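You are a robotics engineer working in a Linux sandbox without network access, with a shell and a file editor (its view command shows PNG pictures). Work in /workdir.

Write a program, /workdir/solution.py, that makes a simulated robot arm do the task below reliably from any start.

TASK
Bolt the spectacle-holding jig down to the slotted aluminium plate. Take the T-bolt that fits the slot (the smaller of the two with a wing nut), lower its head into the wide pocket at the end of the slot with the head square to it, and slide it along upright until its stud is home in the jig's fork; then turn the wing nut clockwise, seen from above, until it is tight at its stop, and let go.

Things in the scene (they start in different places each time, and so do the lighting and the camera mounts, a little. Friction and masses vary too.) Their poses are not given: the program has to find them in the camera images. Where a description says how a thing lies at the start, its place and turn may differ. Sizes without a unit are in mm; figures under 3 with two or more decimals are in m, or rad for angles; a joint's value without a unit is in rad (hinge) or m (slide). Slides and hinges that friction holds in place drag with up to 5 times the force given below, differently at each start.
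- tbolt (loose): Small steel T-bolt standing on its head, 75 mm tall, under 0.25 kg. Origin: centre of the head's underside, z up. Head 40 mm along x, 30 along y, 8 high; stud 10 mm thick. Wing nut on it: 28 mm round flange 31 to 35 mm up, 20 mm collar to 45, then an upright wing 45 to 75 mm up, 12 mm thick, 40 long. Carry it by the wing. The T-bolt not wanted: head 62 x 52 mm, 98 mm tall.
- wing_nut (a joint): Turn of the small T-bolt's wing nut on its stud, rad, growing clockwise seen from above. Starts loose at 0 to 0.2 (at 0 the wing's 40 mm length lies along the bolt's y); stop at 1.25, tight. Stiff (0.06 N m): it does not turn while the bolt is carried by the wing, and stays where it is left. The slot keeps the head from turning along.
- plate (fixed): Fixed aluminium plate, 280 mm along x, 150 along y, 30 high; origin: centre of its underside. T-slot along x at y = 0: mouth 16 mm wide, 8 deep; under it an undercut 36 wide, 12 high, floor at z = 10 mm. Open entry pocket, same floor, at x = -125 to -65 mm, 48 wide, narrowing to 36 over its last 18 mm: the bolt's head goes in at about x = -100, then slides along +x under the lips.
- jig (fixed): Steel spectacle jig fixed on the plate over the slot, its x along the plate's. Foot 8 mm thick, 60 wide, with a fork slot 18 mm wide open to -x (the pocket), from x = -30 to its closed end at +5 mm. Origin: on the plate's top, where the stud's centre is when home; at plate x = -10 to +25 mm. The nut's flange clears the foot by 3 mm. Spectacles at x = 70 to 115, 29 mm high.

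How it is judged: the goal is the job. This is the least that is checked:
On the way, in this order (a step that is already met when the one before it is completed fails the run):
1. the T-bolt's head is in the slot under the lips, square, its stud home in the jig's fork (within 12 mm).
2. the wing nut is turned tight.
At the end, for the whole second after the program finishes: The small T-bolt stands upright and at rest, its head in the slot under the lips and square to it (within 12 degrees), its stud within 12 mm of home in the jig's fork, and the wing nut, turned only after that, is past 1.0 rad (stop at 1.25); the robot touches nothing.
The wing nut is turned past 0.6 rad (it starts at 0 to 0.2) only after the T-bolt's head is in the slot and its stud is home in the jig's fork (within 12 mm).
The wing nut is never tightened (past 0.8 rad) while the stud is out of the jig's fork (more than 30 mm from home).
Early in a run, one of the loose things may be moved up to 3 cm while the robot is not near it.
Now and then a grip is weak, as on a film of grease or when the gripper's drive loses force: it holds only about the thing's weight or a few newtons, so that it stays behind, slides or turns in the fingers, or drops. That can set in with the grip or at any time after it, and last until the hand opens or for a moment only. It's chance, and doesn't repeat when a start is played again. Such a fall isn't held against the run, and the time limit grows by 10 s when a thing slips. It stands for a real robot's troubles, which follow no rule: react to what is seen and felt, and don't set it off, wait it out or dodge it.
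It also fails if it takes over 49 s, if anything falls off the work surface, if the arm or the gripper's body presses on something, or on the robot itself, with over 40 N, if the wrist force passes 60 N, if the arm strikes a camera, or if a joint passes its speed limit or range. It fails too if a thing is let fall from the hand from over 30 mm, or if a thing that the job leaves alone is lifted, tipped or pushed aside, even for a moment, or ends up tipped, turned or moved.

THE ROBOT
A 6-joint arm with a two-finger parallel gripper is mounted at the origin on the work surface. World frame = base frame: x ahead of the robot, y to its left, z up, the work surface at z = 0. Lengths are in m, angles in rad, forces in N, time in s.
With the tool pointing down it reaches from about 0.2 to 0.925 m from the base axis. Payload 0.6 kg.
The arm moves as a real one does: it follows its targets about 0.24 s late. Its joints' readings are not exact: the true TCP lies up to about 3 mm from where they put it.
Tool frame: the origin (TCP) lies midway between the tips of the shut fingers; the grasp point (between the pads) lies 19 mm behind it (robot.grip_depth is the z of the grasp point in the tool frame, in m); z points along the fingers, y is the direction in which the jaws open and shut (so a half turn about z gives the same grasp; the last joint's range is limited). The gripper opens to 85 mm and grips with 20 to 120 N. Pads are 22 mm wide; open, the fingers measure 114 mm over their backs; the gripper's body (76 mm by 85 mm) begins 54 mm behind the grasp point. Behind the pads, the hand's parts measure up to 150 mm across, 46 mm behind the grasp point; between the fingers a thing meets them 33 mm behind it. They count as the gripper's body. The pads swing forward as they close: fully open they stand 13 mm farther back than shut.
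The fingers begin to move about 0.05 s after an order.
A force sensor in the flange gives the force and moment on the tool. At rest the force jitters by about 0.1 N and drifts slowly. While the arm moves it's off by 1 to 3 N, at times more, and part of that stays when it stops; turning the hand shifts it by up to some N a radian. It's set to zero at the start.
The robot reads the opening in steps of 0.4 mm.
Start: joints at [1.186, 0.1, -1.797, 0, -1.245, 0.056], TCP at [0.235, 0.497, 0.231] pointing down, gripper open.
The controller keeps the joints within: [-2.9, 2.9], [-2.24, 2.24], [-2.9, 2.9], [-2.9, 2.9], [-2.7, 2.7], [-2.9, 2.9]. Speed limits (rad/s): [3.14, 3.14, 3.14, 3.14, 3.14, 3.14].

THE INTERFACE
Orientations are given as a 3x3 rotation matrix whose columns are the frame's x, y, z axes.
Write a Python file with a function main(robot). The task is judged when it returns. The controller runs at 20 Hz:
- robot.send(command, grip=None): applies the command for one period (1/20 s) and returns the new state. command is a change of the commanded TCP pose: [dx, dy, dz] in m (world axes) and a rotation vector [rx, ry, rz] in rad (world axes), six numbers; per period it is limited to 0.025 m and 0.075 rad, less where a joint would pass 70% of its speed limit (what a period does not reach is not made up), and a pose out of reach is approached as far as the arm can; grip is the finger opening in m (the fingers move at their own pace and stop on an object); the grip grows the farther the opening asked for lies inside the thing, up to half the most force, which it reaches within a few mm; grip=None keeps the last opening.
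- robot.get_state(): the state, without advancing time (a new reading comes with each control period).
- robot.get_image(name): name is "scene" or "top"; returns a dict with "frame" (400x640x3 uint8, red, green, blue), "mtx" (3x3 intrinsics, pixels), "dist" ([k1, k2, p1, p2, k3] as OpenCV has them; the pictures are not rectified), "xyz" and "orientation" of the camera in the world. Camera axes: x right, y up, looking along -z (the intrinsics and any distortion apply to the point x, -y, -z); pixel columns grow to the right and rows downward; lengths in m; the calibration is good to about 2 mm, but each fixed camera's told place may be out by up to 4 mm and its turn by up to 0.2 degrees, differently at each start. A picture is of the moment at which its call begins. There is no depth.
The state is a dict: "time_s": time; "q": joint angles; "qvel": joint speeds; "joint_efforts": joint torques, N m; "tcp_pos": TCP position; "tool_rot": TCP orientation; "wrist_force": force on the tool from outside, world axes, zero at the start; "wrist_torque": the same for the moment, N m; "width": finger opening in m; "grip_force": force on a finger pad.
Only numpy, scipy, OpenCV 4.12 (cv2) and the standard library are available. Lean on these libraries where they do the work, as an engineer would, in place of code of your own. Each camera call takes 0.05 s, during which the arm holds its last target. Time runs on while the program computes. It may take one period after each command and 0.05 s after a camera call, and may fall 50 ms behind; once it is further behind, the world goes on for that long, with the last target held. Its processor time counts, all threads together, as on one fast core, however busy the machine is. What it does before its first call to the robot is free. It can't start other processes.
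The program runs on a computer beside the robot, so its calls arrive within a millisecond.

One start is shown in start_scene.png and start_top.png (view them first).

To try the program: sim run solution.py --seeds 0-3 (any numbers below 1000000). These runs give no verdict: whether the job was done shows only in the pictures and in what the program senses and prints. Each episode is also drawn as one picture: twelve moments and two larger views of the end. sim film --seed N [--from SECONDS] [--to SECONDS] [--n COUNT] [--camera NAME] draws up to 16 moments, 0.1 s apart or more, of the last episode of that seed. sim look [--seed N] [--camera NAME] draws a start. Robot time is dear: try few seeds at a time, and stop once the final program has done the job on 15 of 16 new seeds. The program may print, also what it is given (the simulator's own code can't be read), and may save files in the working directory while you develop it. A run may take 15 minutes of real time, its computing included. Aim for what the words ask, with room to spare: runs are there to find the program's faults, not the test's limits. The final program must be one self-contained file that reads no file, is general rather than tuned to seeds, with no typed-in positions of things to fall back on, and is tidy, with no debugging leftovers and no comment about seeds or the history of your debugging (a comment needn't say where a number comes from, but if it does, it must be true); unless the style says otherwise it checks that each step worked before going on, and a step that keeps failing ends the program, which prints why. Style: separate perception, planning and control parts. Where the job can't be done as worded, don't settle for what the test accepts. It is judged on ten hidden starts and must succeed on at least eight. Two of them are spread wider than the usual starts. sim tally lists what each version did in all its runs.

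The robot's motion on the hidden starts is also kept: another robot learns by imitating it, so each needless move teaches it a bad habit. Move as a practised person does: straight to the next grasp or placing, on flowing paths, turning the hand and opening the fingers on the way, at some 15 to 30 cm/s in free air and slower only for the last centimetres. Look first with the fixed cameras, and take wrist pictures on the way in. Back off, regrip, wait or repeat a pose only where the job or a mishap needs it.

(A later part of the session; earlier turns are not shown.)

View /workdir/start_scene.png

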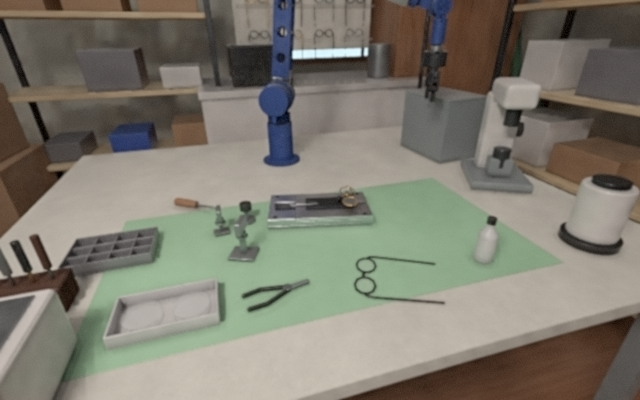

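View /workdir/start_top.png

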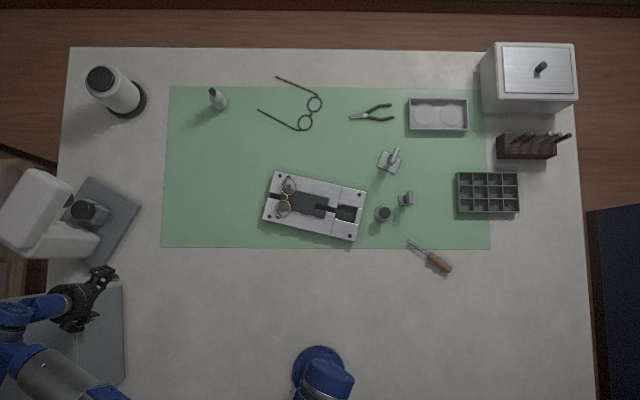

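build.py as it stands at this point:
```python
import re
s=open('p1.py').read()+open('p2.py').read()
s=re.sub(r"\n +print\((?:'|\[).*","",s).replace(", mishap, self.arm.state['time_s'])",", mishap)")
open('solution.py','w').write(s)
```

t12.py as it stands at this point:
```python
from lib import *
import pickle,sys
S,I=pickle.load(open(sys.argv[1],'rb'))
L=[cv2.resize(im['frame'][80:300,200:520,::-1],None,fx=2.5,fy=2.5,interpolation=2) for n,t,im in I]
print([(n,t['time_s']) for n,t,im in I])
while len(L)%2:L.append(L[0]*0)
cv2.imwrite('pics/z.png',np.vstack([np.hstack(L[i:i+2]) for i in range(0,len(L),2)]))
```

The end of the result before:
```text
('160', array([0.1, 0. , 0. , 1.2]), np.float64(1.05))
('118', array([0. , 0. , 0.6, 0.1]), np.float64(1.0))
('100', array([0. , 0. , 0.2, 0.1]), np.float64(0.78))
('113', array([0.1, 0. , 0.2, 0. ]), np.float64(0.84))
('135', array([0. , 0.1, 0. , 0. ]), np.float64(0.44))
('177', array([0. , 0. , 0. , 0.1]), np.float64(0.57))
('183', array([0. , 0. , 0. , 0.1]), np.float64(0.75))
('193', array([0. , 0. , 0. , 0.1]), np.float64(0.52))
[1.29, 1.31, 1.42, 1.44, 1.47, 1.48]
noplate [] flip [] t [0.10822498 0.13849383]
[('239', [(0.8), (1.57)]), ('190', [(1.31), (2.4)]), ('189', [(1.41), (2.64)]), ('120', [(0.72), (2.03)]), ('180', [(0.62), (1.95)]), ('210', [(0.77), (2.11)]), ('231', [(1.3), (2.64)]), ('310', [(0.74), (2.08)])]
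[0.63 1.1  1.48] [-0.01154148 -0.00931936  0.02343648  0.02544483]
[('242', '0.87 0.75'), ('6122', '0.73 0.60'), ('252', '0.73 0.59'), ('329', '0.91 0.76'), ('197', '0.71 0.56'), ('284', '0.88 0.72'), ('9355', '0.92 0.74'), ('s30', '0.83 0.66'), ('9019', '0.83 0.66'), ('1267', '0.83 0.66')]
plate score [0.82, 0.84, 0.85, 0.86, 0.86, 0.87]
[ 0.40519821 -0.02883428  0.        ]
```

```bash
cd /workdir; python3 build.py; sed -n 322,645p solution.py; grep -n 'print' solution.py; awk 'length>115' solution.py; grep alike all.txt | awk '{print $4}' | sort -n | tr '\n' ' '; python3 -m pyflakes solution.py 2>&1 | head
```

```text
    blobs = cv2.GaussianBlur(coarse, (0, 0), 1.9) - cv2.GaussianBlur(coarse, (0, 0), 4.5)
    rows, cols = np.nonzero((blobs == cv2.dilate(blobs, np.ones((5, 5)))) & (blobs > 0.17))
    size, play = 32, 5
    turns = [rot_z(yaw) for yaw in np.arange(0, np.pi, np.pi / 10)]
    for pixel in 2 * np.c_[cols, rows]:
        height = support(top.at_height(pixel, 0.045))
        origin = top.at_height(pixel, height + 0.03) - 0.03 * UP
        if not wanted(origin):
            continue
        corner = pixel - size // 2
        patch = cv2.getRectSubPix(clutter, (size + 2 * play,) * 2, tuple(pixel - 0.5))
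        bolts = [Bolt(origin, turn, np.mean(NUT_LOOSE)) for turn in turns]
        score, index, at = match_outlines(patch, [bolt_outlines(top, bolt) for bolt in bolts],
                                          corner, size, BOLT_GREYNESS)
        if score < 0.5:
            continue
        rivals = [KNOB_PARTS] + [[part @ turn.T for part in LARGE_PARTS] for turn in turns[::2]]
        rival_score = match_outlines(patch, [[top.project(part + origin) for part in parts] for parts in rivals],
                                     corner, size)[0]
        foot = top.project(origin) + at[::-1] - play
        origin = top.at_height(foot, support(top.at_height(foot, height)))
        yield score, replace(bolts[index], origin=origin), max(0.0, rival_score - score)


class Patch:
    """The part of a picture around a bolt, to be explained by smoothly shaded parts of the model
    on a smooth background, or on the one that the view `empty` shows."""

    def __init__(self, view, bolt, empty=None, margin=4):
        corners = np.vstack(bolt_outlines(view, bolt))
        low = np.maximum(corners.min(0) - margin, 0).astype(int)
        high = np.minimum(corners.max(0) + margin + 2, view.luma.shape[::-1]).astype(int)
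        self.window = np.s_[low[1]:high[1], low[0]:high[0]]
        self.view = view
        self.luma = view.luma[self.window] - view.luma[self.window].mean()
        mat = cv2.GaussianBlur(np.float32(view.mat[self.window]), (0, 0), 1.0)
        self.ground = np.c_[mat.ravel(), (mat * cv2.GaussianBlur(self.luma, (0, 0), 1.0)).ravel() / 30]
        self.green = view.green[self.window].ravel()
        self.known = np.zeros((*self.luma.shape, len(BOLT_PARTS) + 1), np.float32)
        if empty is not None:
            self.known[..., -1] = empty.luma[self.window] - empty.luma[self.window].mean()
            self.ground = empty.green[self.window].reshape(-1, 1) / 10
        self.pixels = np.mgrid[self.window][::-1].reshape(2, -1).astype(np.float32)

    def layers(self, bolt):
        """Each part's share of each pixel; the background's share comes last."""
        free, shares = np.ones(self.luma.size, np.float32), []
        for outline in bolt_outlines(self.view, bolt):
            hull = cv2.convexHull(outline.astype(np.float32))[:, 0]
            sides = np.concatenate([hull[1:], hull[:1]]) - hull
            inward = sides[:, ::-1] * np.float32([-1, 1]) / np.hypot(*sides.T)[:, None]
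            depth = (inward @ self.pixels - (inward * hull).sum(1)[:, None]).min(0)
            shares.append(free * (0.5 + 0.5 * np.tanh(depth / 0.6)))
            free = free - shares[-1]
        return np.stack(shares + [free], -1).reshape(*self.luma.shape, -1)

    def residuals(self, bolt):
        """Brightness is sharp and varies within a part; colour is blurred and taken as even."""
        share = self.layers(bolt)
        pure = share * share * share
        local = self.known + (cv2.GaussianBlur(pure * (self.luma[..., None] - self.known), (11, 11), 2.0)
                              / (cv2.GaussianBlur(pure, (11, 11), 2.0) + 1e-4))
        luma_error = (self.luma - (share * local).sum(-1)).ravel()
        basis = cv2.GaussianBlur(share, (7, 7), 1.0).reshape(self.luma.size, -1)
        basis = np.c_[basis, basis[:, -1:] * self.ground]
        colours = np.linalg.solve(basis.T @ basis + 0.05 * np.eye(basis.shape[1]), basis.T @ self.green)
        error = np.concatenate([luma_error, 2 * (self.green - basis @ colours)]) / 8
        return error / np.sqrt(np.sqrt(1 + error * error))


def fit_bolt(patch, rough):
    """Refine a standing bolt's place, its turn and the turn of its nut; also returns the misfit."""
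    offset = 100.0  # least_squares takes its difference step relative to a parameter's size

    def pose(p):
        dx, dy, turn, nut = p - offset
        return Bolt(rough.origin + [dx * MM, dy * MM, 0], rough.axes @ rot_z(0.05 * turn), rough.nut + 0.05 * nut)

    fit = least_squares(lambda p: np.append(patch.residuals(pose(p)), 0.7 * (p[3] - offset)),
                        np.full(4, offset), diff_step=0.002, max_nfev=10, ftol=1e-3)
    bolt = pose(fit.x)
    return fit.cost, replace(bolt, nut=np.clip(bolt.nut, *NUT_LOOSE))


def locate_plate(top):
    """The plate with its jig, or None. It looks much the same from either end, so both are tried."""
    fits = []
    for yaws in np.split(np.arange(0, 2 * np.pi, np.pi / 24), 2):
        score, plate = search_plate(top, yaws)
        if score > 0.55:
            fits.append(fit_plate(top, fit_plate(top, plate, 12 * MM)[1], 8 * MM))
    if not fits:
        return None
    misfit, plate = fit_plate(top, min(fits, key=lambda fit: fit[0])[1], 5 * MM)
    return plate if misfit < 2.0 * MM else None


def refine_bolt(top, rough, sure, empty=None):
    """Fit the bolt; unless the rough match is `sure`, from several turns."""
    patch = Patch(top, rough, empty)
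    turns = [0.0] if sure else np.arange(4) * np.pi / 4
    fits = [fit_bolt(patch, replace(rough, axes=rough.axes @ rot_z(turn))) for turn in turns]
    return min(fits, key=lambda fit: fit[0])[1]


def locate_bolt(top, near=None):
    """The small bolt standing on the table, anywhere in reach or close to `near`; or None."""
    def wanted(origin):
        return np.linalg.norm(origin) < 0.9 if near is None else np.linalg.norm(origin - near) < 0.048

    clutter = clutter_map(top)
    bulky = cv2.morphologyEx((clutter > 0.4).astype(np.uint8), cv2.MORPH_OPEN, disc(17))
    clutter *= 1 - cv2.dilate(bulky, disc(7))
    best, rough = (0.62 if near is None else 0.87), None
    for score, bolt, rival_lead in bolt_candidates(top, clutter, wanted, lambda _: 0.0):
        score -= 2.0 * rival_lead
        if near is None and score > best:
            score -= doubt(top, bolt.origin)
        if score > best:
            best, rough = score, bolt
    return refine_bolt(top, rough, sure=best > 0.87) if rough else None


def relocate_bolt(top, first_top, first_bolt, plate, near):
    """The bolt standing on the mat or the plate round about `near`, found as what is new since
    the first picture; None if nothing there looks like a standing bolt."""
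    fixtures = paint_over(clutter_map(first_top), np.vstack(bolt_outlines(first_top, first_bolt)), 0)
    old = log_image(first_top.frame)
    changed = unlike(lighting_removed(log_image(top.frame), old) - old)
    on_plate = paint_over(np.zeros_like(changed), top.project(plate.slab(PLATE_TOP)), 1) > 0
    novelty = np.where(on_plate, cv2.blur(changed, (3, 3)), np.clip(clutter_map(top) - fixtures, 0, 1))
    found = bolt_candidates(top, novelty, lambda origin: np.linalg.norm((origin - near)[:2]) < 0.1, plate.support)
    score, rough, _ = max(found, key=lambda candidate: candidate[0], default=(0.0, None, 0.0))
    if score < 0.7:
        return None
    at_start = np.linalg.norm(rough.origin - first_bolt.origin) < 0.07
    return refine_bolt(top, rough, sure=False, empty=None if at_start else first_top)


def measure_shift(before, after, bolt):
    """Level shift of the standing bolt between two scene pictures; None if it cannot be told.

    A shift earns credit for each changed pixel that the bolt's earlier look explains, so the
    parts hidden behind other things neither help nor mislead."""
    centre = bolt.origin + BOLT_HEIGHT / 2 * UP
    size = 80
    corner = np.round(before.project(centre)) - size // 2
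    old, new = (log_image(cv2.getRectSubPix(view.frame, (size, size), tuple(corner + (size - 1) / 2)))
                for view in (before, after))
    new = lighting_removed(new, old)
    changed = unlike(new - old)
    rows, cols = np.nonzero(cv2.dilate(silhouette(bolt_outlines(before, bolt), corner, size), None) > 0.4)
    rays = before.rays(np.c_[cols, rows] + corner)
    facing = (centre - before.pos) * [1, 1, 0]
    points = before.pos + rays * (facing @ facing / (rays @ facing))[:, None]

    def best_of(shifts, every):
        pixels = np.float32(before.project(points[::every] + shifts[:, None]) - corner)
        misfit = unlike(cv2.remap(new, pixels, None, cv2.INTER_LINEAR) - old[rows, cols][::every])
        credit = np.maximum(cv2.remap(changed, pixels, None, cv2.INTER_LINEAR) - misfit, -0.1).mean(1)
        return credit.max(), shifts[credit.argmax()]

    edges = [cv2.Laplacian(cv2.GaussianBlur(image.mean(2), (0, 0), 1.0), -1)[rows, cols] for image in (old, new)]
    if np.corrcoef(edges)[0, 1] > 0.88:
        return np.zeros(3)
    grid = np.mgrid[-12:13, -12:13, 0:1].reshape(3, -1).T
    _, rough = best_of(grid[np.linalg.norm(grid, axis=1) <= 12] * 3 * MM, 3)
    credit, shift = best_of(rough + grid[abs(grid).max(1) <= 4] * 0.7 * MM, 1)
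    return shift if credit > 0.2 else None


def free_room(top, plate, bolt):
    """A function that gives the level distance from points to the nearest tall thing on the mat."""
    clutter = paint_over(clutter_map(top), top.project(plate.slab(2 * PLATE_TOP)), 0)
    paint_over(clutter, np.vstack(bolt_outlines(top, bolt)), 0)
    distance = cv2.distanceTransform((clutter < 0.4).astype(np.uint8), cv2.DIST_L2, 5)
    pixel_size = (top.pos[2] - 0.08) / top.mtx[0, 0]

    def room(points):
        pixels = np.float32([top.project(points * [1, 1, 0] + z * UP) for z in (0.05, 0.095)])
        return cv2.remap(distance, pixels, None, cv2.INTER_LINEAR).min(0) * pixel_size

    return room


# ---------------------------------------------------------------- planning

PERIOD = 0.05
FREE_SPEED, ACCELERATION, TURN_RATE = 0.28, 0.6, 1.3
GRASP_HEIGHT = 49 * MM  # finger tips above the head's underside: just clear of the nut's collar
OPENING = 30 * MM
PAD_WIDTH = 22 * MM
CLEAR_HEIGHT = 0.125  # above the tallest loose thing
CARRY_HEIGHT = 0.060  # of the head: it clears the plate even if the wing has slid in the fingers
ENTRY_X = -99 * MM


def heading(rot):
    return np.arctan2(rot[1, 0], rot[0, 0])


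def hand_down(yaw):
    return rot_z(yaw) @ np.diag([1.0, -1.0, -1.0])


def wrist_angle(yaw, point):
    """Last joint's angle with the hand pointing down at `point` with its x axis at `yaw`."""
    return wrap(np.arctan2(point[1], point[0]) - yaw)


def hand_turn(pos_from, rot_from, pos_to, rot_to):
    """Rotation vector between two hand poses, the way round that keeps the last joint in its range."""
    turn = Rotation.from_matrix(rot_to @ rot_from.T).as_rotvec()
    swing = wrap(np.arctan2(pos_to[1], pos_to[0]) - np.arctan2(pos_from[1], pos_from[0]))
    about_z = swing - wrist_angle(heading(rot_to), pos_to) + wrist_angle(heading(rot_from), pos_from)
    if abs(about_z - turn[2]) > np.pi:
        turn *= 1 - 2 * np.pi / np.linalg.norm(turn)
    return turn


def spline(points, count=300):
    """Smooth curve from the first point to the last, rounding the corners in between."""
    degree = min(2, len(points) - 1)
    legs = np.linalg.norm(np.diff(points, axis=0), axis=1)
    inner = np.linspace(0, 1, len(legs) - degree + 2)
    knots = np.concatenate([np.zeros(degree), inner, np.ones(degree)])
    return BSpline(knots, np.array(points), degree)(np.linspace(0, 1, count))


class Trajectory:
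    """A timed move along a spline. `zones` lists (distance from the end, speed from there on);
    the hand turns to `rot_to` between the distances `turn_margins` from the start and the end."""

    def __init__(self, points, rot_from, rot_to, speed=FREE_SPEED, zones=(), start_speed=0.0,
                 end_speed=0.0, turn_margins=(0.0, 0.0)):
        self.points = spline(points)
        steps = np.diff(self.points, axis=0)
        lengths = np.linalg.norm(steps, axis=1) + 1e-9
        along = np.concatenate([[0], np.cumsum(lengths)])
        first, last = np.minimum(turn_margins, 0.3 * along[-1])
        share = np.clip((along - first) / (along[-1] - first - last), 0, 1)
        self.turned = share * share * (3 - 2 * share)
        self.rot_from, self.turn = rot_from, hand_turn(points[0], rot_from, points[-1], rot_to)

        ds = np.gradient(along)
        bend = np.linalg.norm(np.diff(steps / lengths[:, None], axis=0), axis=1) / ds[1:-1]
        turning = np.linalg.norm(self.turn) * np.gradient(self.turned) / ds
        limit = np.minimum(speed, TURN_RATE / (turning + 1e-6))
        limit[1:-1] = np.minimum(limit[1:-1], np.sqrt(1.5 * ACCELERATION / (bend + 1e-6)))
        for distance, slow in zones:
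            limit = np.where(along[-1] - along < distance, np.minimum(limit, slow), limit)
        limit[0], limit[-1] = start_speed, end_speed
        reachable = limit ** 2 + 2 * ACCELERATION * abs(along[:, None] - along)
        self.speeds = np.sqrt(reachable.min(1))
        self.times = np.concatenate([[0], np.cumsum(2 * lengths / (self.speeds[1:] + self.speeds[:-1]))])
        self.duration = self.times[-1]

    def pose(self, time):
        pos = np.array([np.interp(time, self.times, axis) for axis in self.points.T])
        turn = Rotation.from_rotvec(self.turn * np.interp(time, self.times, self.turned))
        return pos, turn.as_matrix() @ self.rot_from


def entry_yaw(plate, nut):
    """Of the two hand yaws that set the head square, the one that leaves room to tighten the nut."""
    yaws = plate.yaw - nut + np.array([0.5, -0.5]) * np.pi
    return min(yaws, key=lambda yaw: abs(wrist_angle(yaw, plate.origin) + NUT_STOP / 2))


def grasp_yaw(bolt, plate, rot_now, pos_now):
    """Of the two hand yaws that grip the wing, the one with the least turning before and after."""
    start = wrist_angle(heading(rot_now), pos_now)
    end = wrist_angle(entry_yaw(plate, bolt.nut), plate.origin)

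    def effort(yaw):
        angle = wrist_angle(yaw, bolt.origin)
        return 0.5 * abs(angle - start) + abs(angle - end) + 10 * (abs(angle) > 2.7)

    return min(heading(bolt.wing_axes) + np.array([0.5, -0.5]) * np.pi, key=effort)


def plan_reach(pos, rot, velocity, bolt, yaw):
    """Over the other things to above the wing, then straight down round it."""
    goal = bolt.origin + GRASP_HEIGHT * UP
    distance, speed = np.linalg.norm((pos - goal)[:2]), np.linalg.norm(velocity)
    if distance > 0.06:
        above = np.append(goal[:2], max(CLEAR_HEIGHT + 0.012, goal[2] + 0.06))
        points = [pos, above + (pos - above) * min(0.5, 0.07 / distance), above, goal + 0.035 * UP, goal]
        if speed > 0.02:
            points.insert(1, pos + velocity / speed * 0.2 * distance)
    else:
        above = np.append(goal[:2], max(pos[2] - 0.01, goal[2] + 0.045))
        points, speed = [pos, above, goal + 0.03 * UP, goal], min(speed, 0.08)
    return Trajectory(points, rot, hand_down(yaw), zones=[(0.05, 0.09)], start_speed=speed,
                      turn_margins=(0.0, 0.09))


def plan_set_down(points, rot, rot_goal):
    """A move whose last stretch goes down slowly enough to feel for a floor."""
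    return Trajectory(points, rot, rot_goal, speed=0.25, zones=[(0.035, 0.045), (0.009, 0.02)],
                      end_speed=0.02, turn_margins=(0.02, 0.05))


def carry_route(pos, goal, hold, room):
    """Up, round (or else over) the things in the way and down to `goal`.
    `hold` is the height of the finger tips above the bolt's underside."""
    level = (goal - pos) * [1, 1, 0]
    side = np.cross(UP, level) / (np.linalg.norm(level) + 1e-9)

    def route(bulge, height):
        up, down = (np.append(end[:2], max(height + hold, end[2])) for end in (pos, goal))
        first, second = (up + share * (down - up) + bulge * side for share in (0.33, 0.67))
        return [pos, pos + 0.4 * (up - pos), up, first, second, down, goal + 0.035 * UP, goal]

    needed = min(0.045, room(pos[None])[0] - 3 * MM)
    detours = [bulge for bulge in sorted(np.arange(-4, 5) * 0.02, key=abs)
               if abs(bulge) <= 0.4 * np.linalg.norm(level)
               and room(spline(route(bulge, CARRY_HEIGHT), 60)).min() > max(needed, 0.035)]
    return route(detours[0], CARRY_HEIGHT) if detours else route(0.0, CLEAR_HEIGHT)


# ---------------------------------------------------------------- control

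class Mishap(Exception):
57:        """Corners of a box on the plate's footprint."""
980:                print("Mishap:", mishap)
993:        print("Done: the stud is home and the wing nut is tight.")
995:        print("Stopped:", reason)
-0.08 -0.03 0.02 0.02 0.02 0.03 0.03 0.06 0.08 0.10 0.13 0.14 0.17 0.22 0.25 0.66 0.95 0.95 0.96 0.97 0.97 0.98 0.99 0.99 0.99 0.99 1.00
```

```bash
cd /workdir; python3 - <<'E'
s=open('p2.py').read()
s=s.replace('''    legs = np.linalg.norm(np.diff(points, axis=0), axis=1)
    inner = np.linspace(0, 1, len(legs) - degree + 2)
''','''    inner = np.linspace(0, 1, len(points) - degree + 1)
''').replace('''"""Level shift of the standing bolt between two scene pictures; None if it cannot be told.''','''"""Level shift of the standing bolt between two scene pictures: zero if its edges are where they
    were, None if it cannot be told.''').replace("nearest tall thing on the mat","nearest other thing, taken to be tall")
open('p2.py','w').write(s)
s=open('p1.py').read()
s=s.replace('''"""Refine a standing bolt's place, its turn and the turn of its nut; also returns the misfit."""''','''"""Misfit and refined pose of a standing bolt: its place, its turn and the turn of its nut."""''')
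open('p1.py','w').write(s)
E
python3 build.py; sim run solution.py --seeds 400-407 | sed 's/peaks (.*limit)://' | grep -v printed: | tee f1.txt
```

```text
seed 400: ran (13.84 s, 0.24 s of it while the program computed)
   {'wrist_N': 9.73, 'joint_speed': 0.33}
    Done: the stud is home and the wing nut is tight.
seed 401: ran (13.72 s, 0.22 s of it while the program computed)
   {'wrist_N': 11.33, 'joint_speed': 0.33}
    Done: the stud is home and the wing nut is tight.
seed 402: ran (13.93 s, 0.18 s of it while the program computed)
   {'wrist_N': 16.52, 'joint_speed': 0.33}
    Done: the stud is home and the wing nut is tight.
seed 403: ran (14.32 s, 0.22 s of it while the program computed)
   {'wrist_N': 8.33, 'joint_speed': 0.33}
    Done: the stud is home and the wing nut is tight.
seed 404: ran (14.32 s, 0.17 s of it while the program computed)
   {'wrist_N': 11.87, 'joint_speed': 0.33}
    Done: the stud is home and the wing nut is tight.
seed 405: ran (15.32 s, 0.12 s of it while the program computed)
   {'wrist_N': 9.8, 'joint_speed': 0.33}
    Done: the stud is home and the wing nut is tight.
seed 406: ran (13.57 s, 0.17 s of it while the program computed)
   {'wrist_N': 12.74, 'joint_speed': 0.33}
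    Done: the stud is home and the wing nut is tight.
seed 407: ran (14.0 s, 0.1 s of it while the program computed)
   {'wrist_N': 8.89, 'joint_speed': 0.33}
    Done: the stud is home and the wing nut is tight.
seed 400 drawn, picture: /workdir/pics/film_86_400.png
seed 401 drawn, picture: /workdir/pics/film_86_401.png
seed 402 drawn, picture: /workdir/pics/film_86_402.png
seed 403 drawn, picture: /workdir/pics/film_86_403.png
seed 404 drawn, picture: /workdir/pics/film_86_404.png
seed 405 drawn, picture: /workdir/pics/film_86_405.png
seed 406 drawn, picture: /workdir/pics/film_86_406.png
seed 407 drawn, picture: /workdir/pics/film_86_407.png
8 run
```

```bash
cd /workdir; sim run solution.py --seeds 408-415 | sed 's/peaks (.*limit)://' | grep -v 'printed:\|drawn'; sim tally solution.py | tail -3
python3 - <<'E'
import cv2,glob,numpy as np
L=[]
for k in range(400,416):
    im=cv2.imread(glob.glob(f'pics/film_*_{k}.png')[0])[675+130:675+310,600+150:600+450]
    im=cv2.resize(im,None,fx=1.65,fy=1.65,interpolation=2);cv2.putText(im,str(k),(4,20),0,.7,(0,0,255),2);L.append(im)
cv2.imwrite('pics/z.png',np.vstack([np.hstack(L[i:i+4]) for i in range(0,16,4)]))
E
```

View /workdir/pics/z.png

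```text
seed 408: ran (14.33 s, 0.18 s of it while the program computed)
   {'wrist_N': 12.7, 'joint_speed': 0.33}
    Done: the stud is home and the wing nut is tight.
seed 409: ran (15.82 s, 0.12 s of it while the program computed)
   {'wrist_N': 7.87, 'joint_speed': 0.33}
    Done: the stud is home and the wing nut is tight.
seed 410: ran (13.9 s, 0.05 s of it while the program computed)
   {'wrist_N': 13.93, 'joint_speed': 0.35}
    Done: the stud is home and the wing nut is tight.
seed 411: ran (14.23 s, 0.13 s of it while the program computed)
   {'wrist_N': 11.65, 'joint_speed': 0.33}
    Done: the stud is home and the wing nut is tight.
seed 412: ran (14.87 s, 0.07 s of it while the program computed)
   {'wrist_N': 12.86, 'joint_speed': 0.33}
    Done: the stud is home and the wing nut is tight.
seed 413: ran (14.31 s, 0.11 s of it while the program computed)
   {'wrist_N': 13.26, 'joint_speed': 0.33}
    Done: the stud is home and the wing nut is tight.
seed 414: ran (14.32 s, 0.17 s of it while the program computed)
   {'wrist_N': 12.34, 'joint_speed': 0.33}
    Done: the stud is home and the wing nut is tight.
seed 415: ran (13.53 s, 0.13 s of it while the program computed)
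   {'wrist_N': 11.19, 'joint_speed': 0.5}
    Done: the stud is home and the wing nut is tight.
8 run
version 21, devi7.py: 1 runs, on seeds 30; peak wrist force 0 N, highest fall 0 mm, largest shift of a thing to be left alone 0 mm
version 22, dev.py: 8 runs, on seeds 30,103,138,174,197,252,308,330; peak wrist force 14 N, highest fall 0 mm, largest shift of a thing to be left alone 0 mm
version 23, solution.py as it stands: 16 runs, on seeds 400-415; peak wrist force 16 N, highest fall 0 mm, largest shift of a thing to be left alone 0 mm
```

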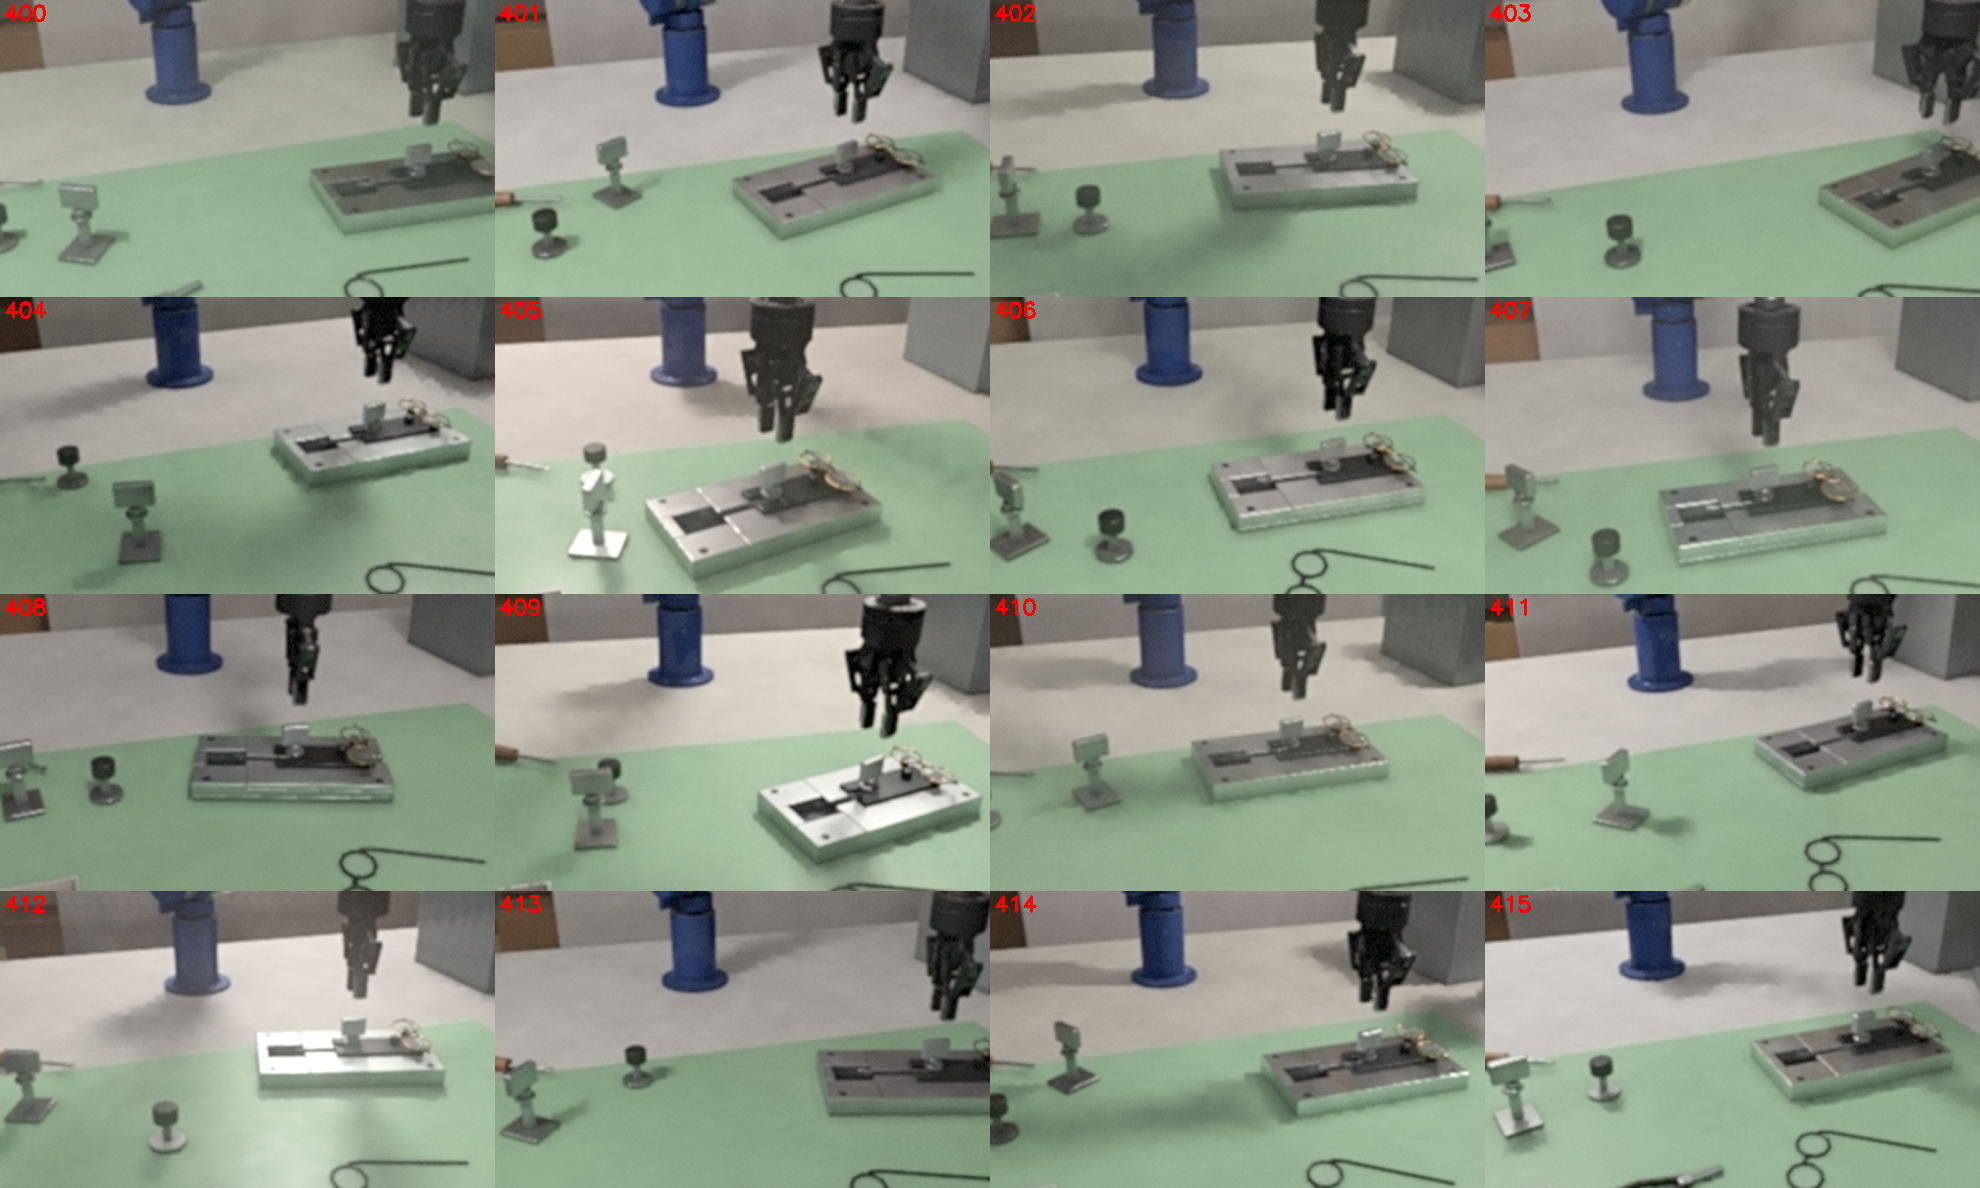

